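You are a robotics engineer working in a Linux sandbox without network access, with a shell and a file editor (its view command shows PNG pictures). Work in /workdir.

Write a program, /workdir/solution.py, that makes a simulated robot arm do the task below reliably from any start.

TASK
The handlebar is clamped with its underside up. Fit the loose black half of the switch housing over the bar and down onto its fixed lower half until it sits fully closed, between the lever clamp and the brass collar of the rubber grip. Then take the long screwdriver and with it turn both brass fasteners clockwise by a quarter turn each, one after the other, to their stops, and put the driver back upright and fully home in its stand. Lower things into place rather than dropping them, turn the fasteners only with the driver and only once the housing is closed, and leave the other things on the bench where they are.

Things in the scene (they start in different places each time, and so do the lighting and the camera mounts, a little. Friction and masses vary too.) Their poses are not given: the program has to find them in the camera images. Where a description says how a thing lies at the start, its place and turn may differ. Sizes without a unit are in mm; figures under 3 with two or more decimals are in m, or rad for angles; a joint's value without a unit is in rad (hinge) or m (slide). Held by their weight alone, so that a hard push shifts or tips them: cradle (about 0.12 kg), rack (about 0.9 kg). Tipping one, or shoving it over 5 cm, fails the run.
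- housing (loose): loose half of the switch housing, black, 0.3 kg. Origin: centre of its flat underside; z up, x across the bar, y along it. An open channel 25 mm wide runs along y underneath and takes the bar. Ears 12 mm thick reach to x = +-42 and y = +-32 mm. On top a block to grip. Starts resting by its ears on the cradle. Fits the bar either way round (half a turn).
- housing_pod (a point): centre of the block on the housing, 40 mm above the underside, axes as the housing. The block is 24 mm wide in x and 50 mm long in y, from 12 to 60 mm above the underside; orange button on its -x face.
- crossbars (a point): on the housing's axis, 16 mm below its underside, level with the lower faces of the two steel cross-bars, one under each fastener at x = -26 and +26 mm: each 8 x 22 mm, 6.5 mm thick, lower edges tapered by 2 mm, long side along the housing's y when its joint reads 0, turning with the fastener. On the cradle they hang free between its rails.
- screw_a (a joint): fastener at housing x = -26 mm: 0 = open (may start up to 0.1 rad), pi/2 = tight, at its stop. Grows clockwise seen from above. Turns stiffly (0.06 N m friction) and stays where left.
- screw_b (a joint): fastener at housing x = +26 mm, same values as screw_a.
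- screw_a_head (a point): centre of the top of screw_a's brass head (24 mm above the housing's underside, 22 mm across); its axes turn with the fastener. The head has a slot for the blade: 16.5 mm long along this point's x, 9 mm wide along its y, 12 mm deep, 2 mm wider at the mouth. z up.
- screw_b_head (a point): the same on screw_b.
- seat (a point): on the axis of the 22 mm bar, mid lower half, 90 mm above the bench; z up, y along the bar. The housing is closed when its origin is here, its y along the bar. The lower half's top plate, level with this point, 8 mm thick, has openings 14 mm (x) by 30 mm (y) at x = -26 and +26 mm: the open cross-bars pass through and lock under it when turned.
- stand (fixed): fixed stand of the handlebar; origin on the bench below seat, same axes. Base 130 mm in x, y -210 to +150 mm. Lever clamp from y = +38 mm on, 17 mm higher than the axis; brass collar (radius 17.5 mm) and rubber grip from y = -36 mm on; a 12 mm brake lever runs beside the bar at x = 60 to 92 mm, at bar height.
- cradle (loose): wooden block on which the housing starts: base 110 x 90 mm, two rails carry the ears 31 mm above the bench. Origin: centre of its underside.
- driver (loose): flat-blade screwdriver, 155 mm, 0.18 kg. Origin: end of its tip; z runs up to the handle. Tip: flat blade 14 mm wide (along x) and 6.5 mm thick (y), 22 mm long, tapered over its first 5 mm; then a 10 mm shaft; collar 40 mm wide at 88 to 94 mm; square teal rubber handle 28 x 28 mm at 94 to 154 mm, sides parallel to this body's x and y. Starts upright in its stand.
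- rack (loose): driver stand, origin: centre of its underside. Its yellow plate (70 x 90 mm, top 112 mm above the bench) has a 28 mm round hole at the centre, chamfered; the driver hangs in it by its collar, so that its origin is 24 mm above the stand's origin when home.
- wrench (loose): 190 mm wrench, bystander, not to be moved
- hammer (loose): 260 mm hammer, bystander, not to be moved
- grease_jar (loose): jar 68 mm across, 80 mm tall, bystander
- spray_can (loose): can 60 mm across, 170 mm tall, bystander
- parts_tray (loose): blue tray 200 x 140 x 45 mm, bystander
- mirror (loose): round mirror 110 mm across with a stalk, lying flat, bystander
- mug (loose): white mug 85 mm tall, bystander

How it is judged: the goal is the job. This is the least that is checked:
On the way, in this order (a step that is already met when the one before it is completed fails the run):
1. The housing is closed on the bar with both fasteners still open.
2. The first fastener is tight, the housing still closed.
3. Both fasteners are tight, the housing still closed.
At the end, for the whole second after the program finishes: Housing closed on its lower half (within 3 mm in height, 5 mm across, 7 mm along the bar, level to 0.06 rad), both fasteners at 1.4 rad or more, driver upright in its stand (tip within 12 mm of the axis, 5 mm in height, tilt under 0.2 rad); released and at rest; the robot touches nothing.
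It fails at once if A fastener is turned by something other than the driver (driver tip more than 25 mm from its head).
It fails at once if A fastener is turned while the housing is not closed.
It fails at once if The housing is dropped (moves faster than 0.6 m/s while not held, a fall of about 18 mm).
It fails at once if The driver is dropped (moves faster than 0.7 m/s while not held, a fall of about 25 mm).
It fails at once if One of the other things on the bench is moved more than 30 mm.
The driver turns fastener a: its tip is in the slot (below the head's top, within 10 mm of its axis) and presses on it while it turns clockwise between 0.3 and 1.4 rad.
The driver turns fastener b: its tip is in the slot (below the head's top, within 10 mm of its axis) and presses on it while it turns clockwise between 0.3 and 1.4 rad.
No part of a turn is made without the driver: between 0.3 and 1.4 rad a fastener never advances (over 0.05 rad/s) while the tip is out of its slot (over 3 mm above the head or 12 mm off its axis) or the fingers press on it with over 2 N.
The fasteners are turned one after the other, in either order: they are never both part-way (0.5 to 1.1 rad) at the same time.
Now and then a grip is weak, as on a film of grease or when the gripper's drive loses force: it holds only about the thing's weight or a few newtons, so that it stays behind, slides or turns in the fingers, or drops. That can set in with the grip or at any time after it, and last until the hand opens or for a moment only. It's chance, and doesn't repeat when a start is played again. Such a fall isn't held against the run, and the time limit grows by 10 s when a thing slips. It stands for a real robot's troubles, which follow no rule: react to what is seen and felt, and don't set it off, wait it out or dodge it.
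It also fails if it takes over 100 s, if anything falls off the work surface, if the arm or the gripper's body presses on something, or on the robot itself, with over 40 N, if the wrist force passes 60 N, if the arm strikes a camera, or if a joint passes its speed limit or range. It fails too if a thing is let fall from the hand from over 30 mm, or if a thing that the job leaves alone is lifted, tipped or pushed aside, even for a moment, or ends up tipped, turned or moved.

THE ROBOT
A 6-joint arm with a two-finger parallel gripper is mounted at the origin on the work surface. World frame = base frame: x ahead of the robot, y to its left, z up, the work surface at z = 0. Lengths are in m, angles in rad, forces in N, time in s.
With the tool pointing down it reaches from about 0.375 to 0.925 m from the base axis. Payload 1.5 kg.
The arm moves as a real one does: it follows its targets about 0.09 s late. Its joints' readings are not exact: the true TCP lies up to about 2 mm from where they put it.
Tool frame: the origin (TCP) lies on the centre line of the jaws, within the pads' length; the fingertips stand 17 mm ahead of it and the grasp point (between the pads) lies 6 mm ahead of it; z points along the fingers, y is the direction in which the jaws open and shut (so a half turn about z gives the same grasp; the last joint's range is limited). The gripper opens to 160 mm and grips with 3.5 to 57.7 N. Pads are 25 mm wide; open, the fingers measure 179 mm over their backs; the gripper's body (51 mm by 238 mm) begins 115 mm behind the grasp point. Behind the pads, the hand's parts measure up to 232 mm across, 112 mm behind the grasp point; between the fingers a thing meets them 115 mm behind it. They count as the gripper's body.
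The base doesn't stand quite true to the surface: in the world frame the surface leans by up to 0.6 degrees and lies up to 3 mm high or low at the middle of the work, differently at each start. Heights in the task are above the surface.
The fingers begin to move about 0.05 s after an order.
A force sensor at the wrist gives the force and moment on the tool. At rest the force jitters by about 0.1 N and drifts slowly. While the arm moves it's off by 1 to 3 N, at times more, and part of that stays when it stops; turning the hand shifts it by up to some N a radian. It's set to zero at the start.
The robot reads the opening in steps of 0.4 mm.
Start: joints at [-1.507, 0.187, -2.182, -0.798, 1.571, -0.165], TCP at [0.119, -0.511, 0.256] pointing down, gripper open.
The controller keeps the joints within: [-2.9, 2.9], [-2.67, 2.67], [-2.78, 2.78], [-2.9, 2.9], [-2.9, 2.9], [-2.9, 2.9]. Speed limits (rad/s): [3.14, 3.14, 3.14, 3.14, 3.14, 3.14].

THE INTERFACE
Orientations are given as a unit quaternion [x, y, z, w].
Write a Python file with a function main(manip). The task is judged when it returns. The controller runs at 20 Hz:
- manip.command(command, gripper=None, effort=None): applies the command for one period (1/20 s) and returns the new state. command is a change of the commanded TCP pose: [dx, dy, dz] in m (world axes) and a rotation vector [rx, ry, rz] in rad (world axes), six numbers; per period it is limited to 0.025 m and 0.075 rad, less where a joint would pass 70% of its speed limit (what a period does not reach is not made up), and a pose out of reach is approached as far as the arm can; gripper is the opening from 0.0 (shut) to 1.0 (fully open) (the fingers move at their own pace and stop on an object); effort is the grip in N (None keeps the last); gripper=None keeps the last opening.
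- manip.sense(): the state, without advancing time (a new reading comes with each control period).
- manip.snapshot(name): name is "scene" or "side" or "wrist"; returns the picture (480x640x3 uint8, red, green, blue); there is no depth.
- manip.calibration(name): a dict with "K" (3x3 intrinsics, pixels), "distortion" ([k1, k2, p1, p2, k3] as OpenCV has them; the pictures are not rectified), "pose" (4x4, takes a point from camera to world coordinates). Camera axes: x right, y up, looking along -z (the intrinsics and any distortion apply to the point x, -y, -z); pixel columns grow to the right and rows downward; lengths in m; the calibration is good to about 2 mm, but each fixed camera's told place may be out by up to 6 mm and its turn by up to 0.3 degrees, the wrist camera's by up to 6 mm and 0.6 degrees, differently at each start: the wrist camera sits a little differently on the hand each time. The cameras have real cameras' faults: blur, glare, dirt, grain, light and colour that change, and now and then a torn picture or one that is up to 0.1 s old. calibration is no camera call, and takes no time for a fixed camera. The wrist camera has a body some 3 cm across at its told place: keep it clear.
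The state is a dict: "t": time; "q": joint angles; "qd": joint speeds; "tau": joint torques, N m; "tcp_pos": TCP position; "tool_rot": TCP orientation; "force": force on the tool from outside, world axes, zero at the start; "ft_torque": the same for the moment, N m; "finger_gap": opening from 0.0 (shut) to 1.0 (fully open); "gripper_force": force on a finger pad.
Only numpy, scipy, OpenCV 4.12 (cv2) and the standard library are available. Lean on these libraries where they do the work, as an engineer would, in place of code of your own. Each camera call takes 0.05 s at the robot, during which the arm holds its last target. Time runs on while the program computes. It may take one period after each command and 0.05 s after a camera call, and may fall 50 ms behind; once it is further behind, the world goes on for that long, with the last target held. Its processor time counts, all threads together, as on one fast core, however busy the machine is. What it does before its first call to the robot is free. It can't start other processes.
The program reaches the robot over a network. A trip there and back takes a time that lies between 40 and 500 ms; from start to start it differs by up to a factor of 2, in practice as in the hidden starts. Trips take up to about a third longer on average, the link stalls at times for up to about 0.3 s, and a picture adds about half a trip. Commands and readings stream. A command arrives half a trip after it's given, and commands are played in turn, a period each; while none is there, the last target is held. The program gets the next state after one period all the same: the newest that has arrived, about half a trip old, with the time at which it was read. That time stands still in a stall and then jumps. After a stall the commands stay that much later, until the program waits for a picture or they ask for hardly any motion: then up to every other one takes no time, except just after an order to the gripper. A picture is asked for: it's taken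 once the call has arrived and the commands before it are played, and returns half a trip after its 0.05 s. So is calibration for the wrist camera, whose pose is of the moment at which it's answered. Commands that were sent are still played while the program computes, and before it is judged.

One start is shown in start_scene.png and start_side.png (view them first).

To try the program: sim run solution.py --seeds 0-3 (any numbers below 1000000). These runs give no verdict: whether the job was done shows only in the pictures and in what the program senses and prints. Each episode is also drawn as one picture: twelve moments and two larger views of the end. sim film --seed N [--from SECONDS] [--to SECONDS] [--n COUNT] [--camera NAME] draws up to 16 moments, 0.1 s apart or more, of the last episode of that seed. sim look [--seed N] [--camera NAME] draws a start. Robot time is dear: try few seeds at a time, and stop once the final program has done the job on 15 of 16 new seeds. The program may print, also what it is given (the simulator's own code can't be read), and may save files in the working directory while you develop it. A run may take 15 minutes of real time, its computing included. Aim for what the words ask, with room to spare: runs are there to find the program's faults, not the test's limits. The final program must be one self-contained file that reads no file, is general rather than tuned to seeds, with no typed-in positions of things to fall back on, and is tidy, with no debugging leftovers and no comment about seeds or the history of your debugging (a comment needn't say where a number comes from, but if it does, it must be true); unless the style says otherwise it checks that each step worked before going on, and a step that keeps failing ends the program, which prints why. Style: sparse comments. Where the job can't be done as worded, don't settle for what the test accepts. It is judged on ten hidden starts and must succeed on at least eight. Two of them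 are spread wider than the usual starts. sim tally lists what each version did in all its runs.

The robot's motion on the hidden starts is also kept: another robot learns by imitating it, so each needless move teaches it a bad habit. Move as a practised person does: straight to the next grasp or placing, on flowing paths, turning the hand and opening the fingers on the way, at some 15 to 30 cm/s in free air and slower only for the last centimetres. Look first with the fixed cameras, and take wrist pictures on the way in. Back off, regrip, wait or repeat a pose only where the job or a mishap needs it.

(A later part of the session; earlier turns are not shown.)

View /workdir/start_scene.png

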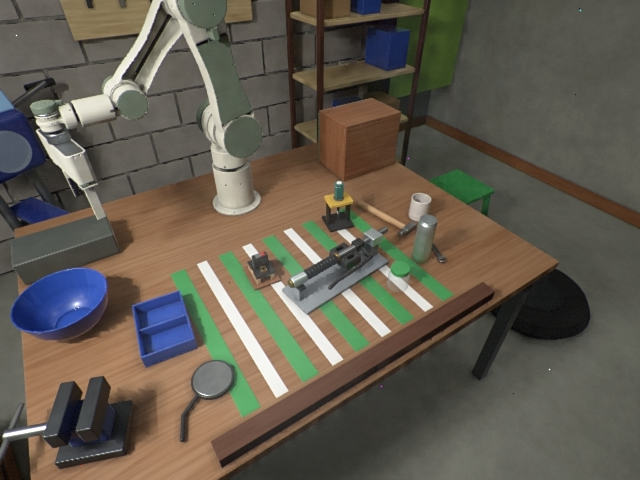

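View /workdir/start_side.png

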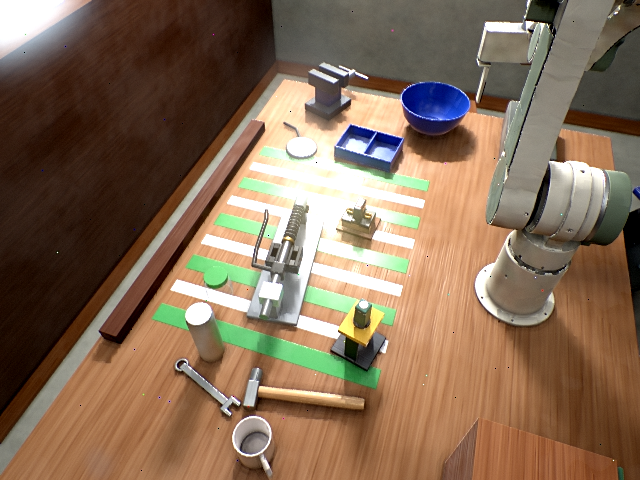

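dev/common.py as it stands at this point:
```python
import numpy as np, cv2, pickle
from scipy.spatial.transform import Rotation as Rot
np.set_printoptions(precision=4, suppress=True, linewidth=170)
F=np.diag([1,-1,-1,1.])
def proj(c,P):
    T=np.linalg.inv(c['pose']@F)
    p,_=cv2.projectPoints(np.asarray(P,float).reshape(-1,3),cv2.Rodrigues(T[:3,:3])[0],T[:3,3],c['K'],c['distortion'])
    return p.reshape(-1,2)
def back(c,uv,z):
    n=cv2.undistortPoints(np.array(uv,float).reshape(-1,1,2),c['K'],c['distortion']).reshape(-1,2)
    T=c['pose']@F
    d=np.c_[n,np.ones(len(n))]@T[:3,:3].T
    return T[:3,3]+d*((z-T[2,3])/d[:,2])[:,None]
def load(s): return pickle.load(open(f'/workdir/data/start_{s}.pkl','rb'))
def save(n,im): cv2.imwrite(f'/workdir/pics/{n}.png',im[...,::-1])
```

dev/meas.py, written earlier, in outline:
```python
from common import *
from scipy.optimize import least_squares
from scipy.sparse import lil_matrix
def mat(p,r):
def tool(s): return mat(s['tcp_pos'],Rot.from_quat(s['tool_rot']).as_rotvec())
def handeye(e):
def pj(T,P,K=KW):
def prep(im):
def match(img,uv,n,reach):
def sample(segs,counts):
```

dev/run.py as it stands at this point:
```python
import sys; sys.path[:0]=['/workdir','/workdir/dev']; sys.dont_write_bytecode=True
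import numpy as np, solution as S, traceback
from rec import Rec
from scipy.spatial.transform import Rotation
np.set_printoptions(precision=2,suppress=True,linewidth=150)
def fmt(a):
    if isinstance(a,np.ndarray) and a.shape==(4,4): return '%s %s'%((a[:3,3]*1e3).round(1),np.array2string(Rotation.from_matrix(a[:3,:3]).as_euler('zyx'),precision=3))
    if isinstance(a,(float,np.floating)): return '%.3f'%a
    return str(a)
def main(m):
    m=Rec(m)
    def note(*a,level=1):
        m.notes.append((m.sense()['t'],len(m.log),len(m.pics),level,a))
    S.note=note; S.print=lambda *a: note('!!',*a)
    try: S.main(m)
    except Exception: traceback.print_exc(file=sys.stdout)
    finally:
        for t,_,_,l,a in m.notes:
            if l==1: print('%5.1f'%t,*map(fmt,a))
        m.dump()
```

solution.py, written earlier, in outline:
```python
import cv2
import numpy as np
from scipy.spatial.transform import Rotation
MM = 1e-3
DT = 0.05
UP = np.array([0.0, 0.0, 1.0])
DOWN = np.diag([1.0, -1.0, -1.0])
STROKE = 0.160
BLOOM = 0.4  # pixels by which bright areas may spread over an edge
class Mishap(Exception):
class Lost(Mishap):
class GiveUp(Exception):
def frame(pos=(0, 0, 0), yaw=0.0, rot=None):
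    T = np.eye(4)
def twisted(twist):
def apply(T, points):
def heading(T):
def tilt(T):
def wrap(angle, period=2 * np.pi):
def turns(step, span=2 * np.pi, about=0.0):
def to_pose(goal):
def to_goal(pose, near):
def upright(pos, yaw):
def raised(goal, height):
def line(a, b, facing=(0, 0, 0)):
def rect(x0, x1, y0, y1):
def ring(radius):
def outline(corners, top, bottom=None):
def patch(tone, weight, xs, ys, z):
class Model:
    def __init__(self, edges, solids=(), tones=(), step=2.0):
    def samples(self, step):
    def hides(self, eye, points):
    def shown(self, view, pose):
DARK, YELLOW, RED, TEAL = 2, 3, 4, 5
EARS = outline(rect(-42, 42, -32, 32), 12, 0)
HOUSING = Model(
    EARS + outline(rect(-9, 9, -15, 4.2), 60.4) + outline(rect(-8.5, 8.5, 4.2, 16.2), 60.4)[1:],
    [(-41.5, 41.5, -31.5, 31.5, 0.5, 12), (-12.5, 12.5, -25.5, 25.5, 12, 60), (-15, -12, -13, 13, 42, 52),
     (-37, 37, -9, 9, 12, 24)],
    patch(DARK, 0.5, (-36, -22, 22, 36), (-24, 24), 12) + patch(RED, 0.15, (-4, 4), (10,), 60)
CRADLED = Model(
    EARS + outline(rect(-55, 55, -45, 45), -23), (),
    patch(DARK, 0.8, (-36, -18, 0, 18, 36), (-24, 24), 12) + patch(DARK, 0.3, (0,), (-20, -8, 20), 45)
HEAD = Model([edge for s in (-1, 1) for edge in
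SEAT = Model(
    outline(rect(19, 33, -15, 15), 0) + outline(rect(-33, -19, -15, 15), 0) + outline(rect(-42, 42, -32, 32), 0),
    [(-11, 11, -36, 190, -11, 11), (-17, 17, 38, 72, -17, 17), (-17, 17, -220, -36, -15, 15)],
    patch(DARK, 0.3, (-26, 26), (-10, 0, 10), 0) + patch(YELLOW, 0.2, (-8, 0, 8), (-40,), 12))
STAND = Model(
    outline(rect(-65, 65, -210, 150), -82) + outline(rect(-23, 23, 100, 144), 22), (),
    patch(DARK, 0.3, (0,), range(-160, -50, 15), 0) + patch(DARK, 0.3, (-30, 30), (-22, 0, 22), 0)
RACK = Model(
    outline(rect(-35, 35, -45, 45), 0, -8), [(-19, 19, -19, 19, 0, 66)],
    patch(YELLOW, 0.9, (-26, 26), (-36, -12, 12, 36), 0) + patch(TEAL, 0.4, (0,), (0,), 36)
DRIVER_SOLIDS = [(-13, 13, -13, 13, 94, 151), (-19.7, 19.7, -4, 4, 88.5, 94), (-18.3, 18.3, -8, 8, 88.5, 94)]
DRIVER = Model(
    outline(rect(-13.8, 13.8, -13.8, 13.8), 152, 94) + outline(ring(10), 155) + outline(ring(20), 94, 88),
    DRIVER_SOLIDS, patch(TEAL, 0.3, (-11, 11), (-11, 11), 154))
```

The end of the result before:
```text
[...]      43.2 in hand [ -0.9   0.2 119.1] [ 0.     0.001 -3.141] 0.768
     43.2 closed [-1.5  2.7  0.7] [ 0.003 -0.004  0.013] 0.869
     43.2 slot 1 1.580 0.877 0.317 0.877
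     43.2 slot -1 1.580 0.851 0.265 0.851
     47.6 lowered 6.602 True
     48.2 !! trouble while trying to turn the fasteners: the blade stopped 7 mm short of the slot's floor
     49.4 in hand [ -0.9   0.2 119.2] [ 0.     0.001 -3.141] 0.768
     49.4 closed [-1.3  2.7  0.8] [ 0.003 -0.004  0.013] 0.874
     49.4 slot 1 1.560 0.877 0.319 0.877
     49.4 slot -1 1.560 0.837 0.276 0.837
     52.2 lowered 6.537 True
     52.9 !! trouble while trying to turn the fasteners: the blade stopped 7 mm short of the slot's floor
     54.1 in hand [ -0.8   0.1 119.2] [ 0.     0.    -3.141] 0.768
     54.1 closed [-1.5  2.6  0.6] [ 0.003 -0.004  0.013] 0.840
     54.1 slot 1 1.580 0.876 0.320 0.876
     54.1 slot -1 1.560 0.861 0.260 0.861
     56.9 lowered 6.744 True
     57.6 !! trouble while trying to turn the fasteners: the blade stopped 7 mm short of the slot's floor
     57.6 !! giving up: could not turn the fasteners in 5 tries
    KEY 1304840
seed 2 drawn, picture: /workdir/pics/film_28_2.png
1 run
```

```bash
cd /workdir/dev; cat > tr.py <<'E'
import sys,pickle,numpy as np
np.set_printoptions(precision=2,suppress=True,linewidth=150)
d=pickle.load(open(f'/workdir/data/r{sys.argv[1]}.pkl','rb')); a,b=map(float,sys.argv[2:4])
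if len(sys.argv)>4:
    for c,g,e,s,p in d['log']:
        if a<=s['t']<=b: print('%.2f'%s['t'],g,(s['tcp_pos']*1e3).round(1),s['force'],s['ft_torque'],'%.1f %.1f'%(s['finger_gap']*160,s['gripper_force']))
else:
  for t,i,_,l,x in d['notes']:
    if a<=t<=b: print('%.2f'%t,*[('%.3f'%v if isinstance(v,float) else v) for v in x if not(isinstance(v,np.ndarray) and v.ndim==2)])
E
python3 tr.py 2 11 13.3; python3 tr.py 2 22 26.9;  python3 tr.py 2 30.5 35.6
```

```text
11.30   lower [-0.6  -0.16 25.06] [-0.21  0.45 -0.51] -1.062
11.36   lower [-0.58 -0.23 24.36] [-0.21 -0.11 -0.55] -1.357
11.41   lower [-0.28 -0.34 24.47] [ 0.11 -0.07  0.16] -2.472
11.44   lower [ 0.01 -0.34 24.77] [ 0.08 -0.08  0.24] -3.768
11.51   lower [ 0.76 -0.3  25.07] [0.09 0.25 0.78] -4.000
11.56   lower [ 1.06 -0.37 24.4 ] [0.35 0.07 0.47] -4.000
11.61   lower [ 0.86 -0.47 23.02] [-0.08  0.1  -0.29] -3.625
11.65   lower [ 0.51 -0.39 21.7 ] [ 0.13 -0.19 -0.32] -3.300
11.70   lower [-0.16 -0.24 20.34] [-0.15  0.29 -0.83] -2.941
11.76   lower [-0.37 -0.24 19.73] [-0.21  0.12 -0.09] -3.326
11.81   lower [ 0.19 -0.29 19.63] [ 0.3  -0.21  0.75] -4.000
11.85   lower [ 0.45 -0.35 19.19] [ 0.35 -0.2   0.69] -4.000
11.90   lower [ 0.36 -0.34 18.13] [-0.09 -0.01  0.27] -3.938
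11.95   lower [ 0.05 -0.3  16.78] [-0.04  0.04  0.22] -3.590
11.99   lower [-0.21 -0.27 15.69] [-0.22  0.05 -0.22] -3.500
12.05   lower [-0.51 -0.24 14.55] [-0.2  -0.11 -0.6 ] -3.353
12.10   lower [-0.32 -0.13 14.07] [-0.19  0.03 -0.34] -3.880
12.16   lower [ 0.11  0.06 13.47] [ 0.05  0.29 -0.06] -4.000
12.21   lower [ 0.18  0.14 12.56] [ 0.23 -0.08 -0.1 ] -4.000
12.25   lower [ 0.08  0.22 11.58] [ 0.17 -0.02 -0.28] -4.000
12.31   lower [-0.11  0.33 10.17] [ 0.02  0.08 -0.37] -3.590
12.35   lower [-0.24  0.4   9.25] [-0.06  0.07 -0.38] -3.673
12.41   lower [-0.21  0.41  8.31] [-0.27  0.22 -0.24] -3.732
12.45   lower [-0.06  0.37  7.72] [-0.04  0.03 -0.15] -4.000
12.51   lower [0.07 0.34 6.74] [ 0.02 -0.22 -0.07] -4.000
12.56   lower [0.07 0.36 5.73] [-0.09 -0.02 -0.16] -3.989
12.61   lower [-0.    0.37  4.61] [-0.17 -0.2  -0.4 ] -3.877
12.65   lower [-0.08  0.37  3.73] [-0.22 -0.05 -0.21] -3.397
12.71   lower [-0.07  0.37  2.64] [-0.14 -0.12 -0.03] -2.707
12.76   lower [-0.01  0.37  1.74] [-0.05 -0.05  0.03] -2.200
12.80   lower [0.02 0.38 0.95] [ 0.05  0.32 -0.12] -1.813
12.85   lower [-0.18  0.35  0.01] [-0.2   0.36 -0.24] -1.272
12.90   lower [ 0.05  0.35 -0.17] [-0.45  0.21  0.33] -1.496
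12.95   lower [ 0.38  0.33 -0.22] [-0.69 -0.18  1.65] -1.844
13.00   lower [ 0.62  0.31 -0.23] [-0.69  0.    1.42] -2.233
13.05   lower [ 0.95  0.29 -0.3 ] [-1.12  0.17  3.66] -0.600
13.11   lower [ 1.1   0.25 -0.32] [-4.78  0.17  7.99] -0.562
13.16   lower [ 1.12  0.26 -0.35] [-8.96  0.4  13.43] -0.403
13.16 lowered -0.346 True
22.02   lower [ 1.23 -0.47 21.49] [ 0.06 -0.1   0.79] -4.000
22.07   lower [ 1.44 -0.53 20.69] [0.42 0.   0.39] -4.000
22.12   lower [ 0.97 -0.54 19.2 ] [-0.04  0.08  0.09] -3.508
22.17   lower [ 0.32 -0.41 17.85] [-0.26  0.07 -0.28] -3.158
22.21   lower [-0.36 -0.29 16.82] [-0.17  0.3  -0.69] -3.124
22.27   lower [-0.39 -0.32 16.38] [-0.19  0.07 -0.18] -3.687
22.32   lower [ 0.28 -0.38 16.29] [ 0.23 -0.01  0.79] -4.000
22.37   lower [ 0.4  -0.38 15.68] [ 0.28 -0.01  0.33] -4.000
22.42   lower [ 0.13 -0.37 14.44] [-0.08 -0.15 -0.  ] -3.761
22.47   lower [-0.21 -0.26 13.01] [-0.11 -0.15 -0.54] -3.330
22.52   lower [-0.68  0.02 11.57] [-0.21  0.05 -0.76] -2.892
22.57   lower [-0.72  0.14 11.04] [-0.25 -0.05 -0.7 ] -3.357
22.62   lower [-0.27  0.22 10.76] [-0.05 -0.17 -0.03] -4.000
22.68   lower [ 0.17  0.3  10.12] [ 0.01 -0.06 -0.01] -4.000
22.73   lower [0.14 0.36 9.08] [-0.22  0.17  0.01] -3.962
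22.77   lower [-0.05  0.4   7.8 ] [-0.29 -0.14 -0.11] -3.682
22.82   lower [-0.23  0.41  6.59] [ 0.01  0.15 -0.45] -3.472
22.88   lower [-0.36  0.29  5.62] [-0.42  0.04 -0.45] -3.505
22.92   lower [-0.23  0.13  5.06] [-0.32 -0.3  -0.05] -3.944
22.98   lower [ 0.07 -0.11  4.3 ] [-0.36 -0.68  0.21] -3.586
23.02   lower [ 0.17 -0.33  3.44] [-0.69 -1.13  0.81] -3.121
23.07   lower [ 0.21 -0.45  2.49] [-0.42 -0.92  0.12] -2.569
23.12   lower [-0.06 -0.41  1.21] [-0.47 -1.17  0.24] -1.693
23.17   lower [-0.42 -0.32  0.22] [-0.35 -1.21 -0.31] -1.098
23.21   lower [-0.26 -0.36 -0.02] [-1.18 -1.01  1.61] -1.261
23.27   lower [ 0.17 -0.38 -0.01] [-1.61 -1.2   2.92] -1.671
23.32   lower [ 0.35 -0.42 -0.01] [-1.6  -1.29  2.54] -2.073
23.36   lower [ 0.58 -0.45 -0.04] [-2.13 -1.16  4.09] -0.600
23.42   lower [ 0.87 -0.5  -0.1 ] [-3.17 -1.26  5.91] -0.558
23.46   lower [ 1.07 -0.55 -0.16] [-3.88 -1.37  7.64] -0.486
23.46 lowered -0.163 True
23.46   twist 0.000 0.001 [0. 0. 0.] 0.000 27.820
23.52   twist 0.015 0.001 [-0.63 -0.11  1.98] -0.007 27.820
23.57   twist 0.045 0.001 [-0.29 -0.07  1.05] -0.003 27.820
23.62   twist 0.090 0.003 [ 0.1  -0.02  0.28] 0.013 27.820
23.68   twist 0.150 0.015 [0.19 0.11 0.45] 0.028 27.820
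23.72   twist 0.215 0.036 [-0.03 -0.14  0.73] 0.044 27.820
23.77   twist 0.280 0.081 [ 0.11 -0.03  1.12] 0.058 27.820
23.82   twist 0.345 0.134 [-0.81 -1.    1.57] 0.060 27.820
23.88   twist 0.410 0.194 [-1.38 -1.1   1.45] 0.055 27.820
23.93   twist 0.475 0.257 [-2.21 -1.79  1.9 ] 0.059 27.820
23.98   twist 0.540 0.322 [-2.52 -1.71  2.05] 0.078 27.820
24.02   twist 0.605 0.375 [-2.3  -1.91  2.23] 0.079 27.820
24.07   twist 0.670 0.451 [-2.6  -1.76  2.18] 0.079 27.820
24.12   twist 0.735 0.505 [-2.6  -1.17  2.63] 0.075 27.820
24.18   twist 0.800 0.581 [-3.01 -1.14  3.21] 0.082 27.820
24.23   twist 0.865 0.646 [-3.53 -1.72  4.  ] 0.082 27.820
24.24   twist 0.930 0.667 [-3.85 -1.56  3.8 ] 0.071 27.820
24.31   twist 0.995 0.754 [-4.37 -1.72  3.6 ] 0.076 27.820
24.38   twist 1.060 0.829 [-4.59 -1.57  4.08] 0.067 27.820
24.42   twist 1.125 0.866 [-4.96 -1.57  4.31] 0.081 27.820
24.48   twist 1.190 0.932 [-4.68 -1.67  5.18] 0.079 27.820
24.52   twist 1.255 0.983 [-5.15 -1.55  4.88] 0.079 27.820
24.57   twist 1.320 1.058 [-4.71 -1.53  4.71] 0.066 27.820
24.62   twist 1.374 1.122 [-4.52 -1.15  4.46] 0.076 27.820
24.66   twist 1.419 1.165 [-4.43 -1.18  4.57] 0.077 27.820
24.73   twist 1.456 1.252 [-4.32 -1.27  3.68] 0.064 27.820
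24.77   twist 1.487 1.303 [-3.87 -0.57  3.62] 0.074 27.820
24.82   twist 1.512 1.366 [-3.68 -0.35  3.47] 0.074 27.820
24.88   twist 1.533 1.412 [-3.01 -0.54  3.6 ] 0.068 27.820
24.93   twist 1.550 1.450 [-3.02 -0.35  2.89] 0.069 27.820
24.98   twist 1.565 1.481 [-2.87 -0.34  2.98] 0.063 27.820
25.02   twist 1.580 1.507 [-2.78 -0.31  2.63] 0.067 27.820
25.06   twist 1.595 1.521 [-2.92 -0.61  2.77] 0.061 27.820
25.06   twist 1.610 1.521 [-2.92 -0.61  2.77] 0.061 27.820
25.06   twist 1.610 1.521 [-2.92 -0.61  2.77] 0.061 27.820
25.23   twist 1.610 1.578 [-2.57 -0.47  2.64] 0.058 27.820
25.27   twist 1.625 1.588 [-2.5  -0.73  2.63] 0.069 27.820
25.32   twist 1.640 1.599 [-2.65 -0.62  2.42] 0.059 27.820
25.37   twist 1.655 1.604 [-2.64 -0.56  2.63] 0.067 27.820
25.43   twist 1.670 1.616 [-2.49 -0.54  2.65] 0.066 27.820
25.47   twist 1.685 1.627 [-2.75 -0.53  2.67] 0.068 27.820
25.52   twist 1.700 1.641 [-2.65 -0.57  2.75] 0.071 27.820
25.57   twist 1.715 1.656 [-2.48 -0.53  3.03] 0.061 27.820
25.62   twist 1.730 1.673 [-2.51 -0.4   2.76] 0.064 27.820
25.67   twist 1.745 1.685 [-2.28 -0.5   2.79] 0.063 27.820
25.72   twist 1.760 1.700 [-2.41 -0.73  2.89] 0.068 27.820
25.77   twist 1.775 1.718 [-2.41 -0.61  2.63] 0.061 27.820
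25.82   twist 1.790 1.733 [-2.52 -0.49  2.62] 0.071 27.820
25.88   twist 1.805 1.748 [-2.18 -0.59  2.45] 0.065 27.820
25.91   twist 1.820 1.758 [-2.12 -0.61  2.34] 0.062 27.820
25.97   twist 1.835 1.775 [-2.29 -0.62  2.5 ] 0.070 27.820
26.02   twist 1.850 1.793 [-2.31 -0.38  2.64] 0.060 27.820
26.07   twist 1.865 1.808 [-2.34 -0.56  2.66] 0.064 27.820
26.12   twist 1.880 1.820 [-2.28 -0.7   2.61] 0.080 27.820
26.17   twist 1.895 1.835 [-2.06 -0.5   2.14] 0.091 27.820
26.23   twist 1.910 1.852 [-2.37 -0.19  2.36] 0.108 27.820
26.27   twist 1.925 1.867 [-2.4  -0.28  2.24] 0.119 27.820
26.32   twist 1.940 1.880 [-2.15 -0.23  2.14] 0.135 27.820
26.37   twist 1.955 1.895 [-2.   -0.11  1.9 ] 0.154 27.820
26.37   twist 1.970 1.895 [-2.   -0.11  1.9 ] 0.154 27.820
26.37   twist 1.970 1.895 [-2.   -0.11  1.9 ] 0.154 27.820
26.37   twist 1.970 1.895 [-2.   -0.11  1.9 ] 0.154 27.820
26.57   twist 1.970 1.947 [-1.8  -0.36  1.95] 0.201 27.820
26.77 turned 1.947 True 1.681
30.52   lower [ 0.43 -0.08 14.45] [-0.09  0.13  0.3 ] -4.000
30.57   lower [ 0.46 -0.12 13.56] [ 0.12 -0.25  0.23] -4.000
30.62   lower [ 0.2  -0.11 12.31] [-0.14  0.01  0.1 ] -3.744
30.63   lower [ 0.15 -0.1  12.08] [-0.36 -0.05 -0.01] -4.000
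30.92   lower [-0.16  0.04  9.01] [ 0.07 -0.1   0.1 ] -1.932
30.98   lower [0.05 0.07 9.16] [0.06 0.05 0.15] -3.078
31.02   lower [0.17 0.06 9.03] [-0.24 -0.21 -0.01] -3.952
31.07   lower [0.47 0.05 8.79] [ 0.28 -0.01  0.21] -4.000
31.12   lower [0.16 0.02 8.12] [-0.01 -0.17 -0.26] -4.000
31.18   lower [-0.3   0.08  7.59] [-0.32 -0.09 -0.4 ] -4.000
31.23   lower [-0.01  0.1   7.48] [-0.04 -0.16  0.07] -4.000
31.27   lower [0.6  0.06 7.17] [ 0.36 -0.01  0.43] -4.000
31.32   lower [ 0.51 -0.02  6.08] [ 0.4  -0.41  0.41] -3.906
31.38   lower [-0.2   0.06  4.64] [ 0.17 -0.07 -0.09] -3.463
31.42   lower [-0.71  0.15  3.73] [-0.39 -0.09 -0.3 ] -2.957
31.48   lower [-0.56  0.17  3.18] [-0.09  0.26 -0.14] -2.807
31.51   lower [-0.32  0.11  3.03] [0.14 0.11 0.12] -3.054
31.57   lower [0.05 0.04 2.66] [-0.04 -0.24  0.08] -3.087
31.62   lower [0.18 0.15 2.  ] [-0.37  0.05  1.04] -2.821
31.68   lower [-0.12  0.18  0.95] [-0.23  0.23  0.27] -2.175
31.73   lower [-0.54  0.08 -0.07] [-0.21  0.03 -0.25] -1.552
31.77   lower [-0.53  0.07 -0.49] [-0.06 -0.12 -0.34] -1.534
31.82   lower [-0.2   0.14 -0.66] [0.07 0.09 0.24] -1.768
31.86   lower [-0.13  0.18 -0.83] [-0.49  0.35  0.31] -1.993
31.93   lower [-0.17  0.15 -1.35] [-0.4   0.36  0.13] -1.875
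31.98   lower [ 0.07  0.1  -1.5 ] [-1.2   0.19  1.77] -2.130
32.02   lower [ 0.34  0.05 -1.57] [-2.43  0.47  4.02] -0.600
32.08   lower [ 0.66 -0.   -1.61] [-3.12  0.4   5.55] -0.589
32.12   lower [ 0.9  -0.03 -1.66] [-4.13  0.41  7.05] -0.538
32.12 lowered -1.660 True
32.12   twist 0.000 0.000 [0. 0. 0.] 0.000 27.820
32.17   twist 0.015 0.000 [-0.03  0.26  1.48] 0.002 27.820
32.22   twist 0.045 0.000 [-0.55  0.16  3.24] 0.001 27.820
32.27   twist 0.090 0.000 [-0.27  0.11  2.4 ] 0.010 27.820
32.33   twist 0.150 0.009 [0.45 0.3  1.26] 0.019 27.820
32.38   twist 0.215 0.030 [0.87 0.37 0.87] 0.017 27.820
32.42   twist 0.280 0.059 [0.82 0.22 1.16] 0.026 27.820
32.47   twist 0.345 0.106 [0.61 0.47 0.94] 0.031 27.820
32.48   twist 0.410 0.114 [0.59 0.4  1.18] 0.046 27.820
32.56   twist 0.475 0.214 [-0.47 -0.49  1.97] 0.034 27.820
32.62   twist 0.540 0.296 [-1.02 -1.18  2.32] 0.016 27.820
32.67   twist 0.605 0.343 [ 1.12 -0.29  0.73] 0.079 27.820
32.72   twist 0.670 0.391 [ 1.07 -0.39  0.81] 0.080 27.820
32.76   twist 0.735 0.442 [ 0.78 -0.73  0.9 ] 0.074 27.820
32.83   twist 0.800 0.527 [-0.12 -0.18  1.91] 0.082 27.820
32.87   twist 0.865 0.580 [ 0.45 -0.65  0.42] 0.079 27.820
32.92   twist 0.930 0.656 [ 0.2  -0.91  1.41] 0.078 27.820
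32.98   twist 0.995 0.721 [-0.47 -0.12  1.51] 0.081 27.820
33.02   twist 1.060 0.775 [-0.36 -0.5   1.8 ] 0.077 27.820
33.07   twist 1.125 0.840 [-1.17 -0.92  1.7 ] 0.075 27.820
33.12   twist 1.190 0.905 [-1.09 -0.43  1.8 ] 0.083 27.820
33.17   twist 1.255 0.981 [-1.12 -0.59  2.62] 0.081 27.820
33.22   twist 1.320 1.035 [-0.99 -0.58  2.33] 0.080 27.820
33.27   twist 1.385 1.100 [-1.62 -0.39  3.09] 0.078 27.820
33.32   twist 1.438 1.165 [-2.26  0.3   2.95] 0.071 27.820
33.36   twist 1.483 1.219 [-1.98  0.03  3.34] 0.076 27.820
33.42   twist 1.519 1.305 [-2.51  0.19  3.73] 0.079 27.820
33.48   twist 1.549 1.367 [-2.47  0.03  4.45] 0.074 27.820
33.52   twist 1.574 1.413 [-3.02 -0.06  4.28] 0.074 27.820
33.58   twist 1.594 1.468 [-3.    0.28  4.14] 0.065 27.820
33.62   twist 1.611 1.500 [-2.92  0.2   4.25] 0.065 27.820
33.67   twist 1.626 1.533 [-3.02  0.43  4.42] 0.071 27.820
33.72   twist 1.641 1.560 [-3.1   0.09  4.24] 0.073 27.820
33.77   twist 1.656 1.586 [-2.96  0.35  4.29] 0.068 27.820
33.83   twist 1.671 1.604 [-2.84  0.56  4.14] 0.069 27.820
33.88   twist 1.686 1.620 [-2.95  0.42  3.99] 0.073 27.820
33.92   twist 1.701 1.636 [-2.77  0.38  3.63] 0.068 27.820
33.97   twist 1.716 1.648 [-2.23  0.02  3.63] 0.069 27.820
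34.02   twist 1.731 1.663 [-2.47  0.34  3.74] 0.065 27.820
34.08   twist 1.746 1.681 [-2.02  0.51  3.98] 0.076 27.820
34.12   twist 1.761 1.696 [-2.2   0.64  3.93] 0.068 27.820
34.17   twist 1.776 1.708 [-2.22  0.48  3.75] 0.072 27.820
34.22   twist 1.791 1.723 [-2.01  0.7   3.48] 0.066 27.820
34.27   twist 1.806 1.741 [-1.83  0.53  3.56] 0.075 27.820
34.32   twist 1.821 1.753 [-1.88  0.58  3.8 ] 0.067 27.820
34.38   twist 1.836 1.771 [-2.3   0.58  3.89] 0.065 27.820
34.42   twist 1.851 1.786 [-2.29  0.65  3.86] 0.076 27.820
34.47   twist 1.866 1.798 [-2.    0.61  3.52] 0.067 27.820
34.47   twist 1.881 1.798 [-2.    0.61  3.52] 0.067 27.820
34.47   twist 1.881 1.798 [-2.    0.61  3.52] 0.067 27.820
34.62   twist 1.881 1.846 [-2.12  0.86  3.54] 0.068 27.820
34.67   twist 1.896 1.859 [-2.01  0.64  3.51] 0.070 27.820
34.72   twist 1.911 1.869 [-2.08  0.5   3.35] 0.065 27.820
34.77   twist 1.926 1.877 [-1.87  0.52  3.63] 0.072 27.820
34.82   twist 1.941 1.886 [-1.93  0.61  3.57] 0.071 27.820
34.88   twist 1.956 1.902 [-1.96  0.56  3.76] 0.079 27.820
34.92   twist 1.971 1.916 [-1.85  0.71  3.28] 0.094 27.820
34.97   twist 1.986 1.928 [-1.96  0.93  3.28] 0.107 27.820
35.02   twist 2.001 1.946 [-1.85  0.9   3.05] 0.118 27.820
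35.08   twist 2.016 1.960 [-1.59  0.7   3.02] 0.138 27.820
35.12   twist 2.031 1.975 [-1.53  0.94  2.75] 0.156 27.820
35.17   twist 2.046 1.990 [-1.53  1.1   2.84] 0.161 27.820
35.22   twist 2.061 2.002 [-1.05  0.73  3.12] 0.182 27.820
35.27   twist 2.076 2.017 [-1.02  0.85  3.17] 0.192 27.820
35.52 turned 2.017 False 1.741
```

```bash
cd /workdir/dev; cat > replay.py <<'E'
import sys; sys.path[:0]=['/workdir','/workdir/dev']; sys.dont_write_bytecode=True
from common import save,pickle,np,cv2
from solution import *
from meas import draw,KW,X0
from run import fmt
def pose(s): return frame(s['tcp_pos'],rot=Rotation.from_quat(s['tool_rot']).as_matrix())
class Run:
    def __init__(r,seed):
        r.d=pickle.load(open(f'/workdir/data/r{seed}.pkl','rb')); r.pics=r.d['pics']; r.notes=[n for n in r.d['notes'] if n[3]==1]
        class M:
            def calibration(s,n): return r.d['cal'][n][0]
            def sense(s): return r.d['cal']['wrist'][1]
            def snapshot(s,n): return [p[1] for p in r.pics if p[0]==n][0]
        r.robot=Robot(M()); r.robot.calibrate()
    def view(r,i):
        s=r.pics[i][2]; T=pose(s); v=View(r.pics[i][1],KW,T@r.robot.camera,[(hand_model(s['finger_gap']*.16,True),T)]); v.raw=r.pics[i][1]; v.tool=T; return v
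    def find(r,name): return [(n[2]-1,n[4][1:]) for n in r.notes if n[4][0]==name]
def overlay(v,*mp,f=4,half=100,centre=None):
    uv=np.vstack([v.project(apply(p,m.points[m.shown(v,p)])) for m,p in mp]); c=np.clip((uv.mean(0) if centre is None else np.array(centre)).astype(int),half,[640-half,480-half])
    return draw(v.raw,uv,f=f)[(c[1]-half)*f:(c[1]+half)*f,(c[0]-half)*f:(c[0]+half)*f]
def grid(ims,n,name='z1'):
    ims=ims+[ims[0]*0]*(-len(ims)%n); save(name,np.vstack([np.hstack(ims[i:i+n]) for i in range(0,len(ims),n)]))
E
cat > t4.py <<'E'
from replay import *
r=Run(2); seat=r.find('the lower half')[0][1][0]; o=[]
for i,(off,sh) in r.find('closed')[:4]:
    v=r.view(i); h=seat@off
    ang={n[0]:n[1] for j,n in r.find('slot') if j==i}
    o.append(overlay(v,(HOUSING,h),*[(HEAD,h@frame([.026*s,0,.024],-a)) for s,a in ang.items()],f=5,half=90))
grid(o,2)
E
python3 t4.py
```

View /workdir/pics/z1.png

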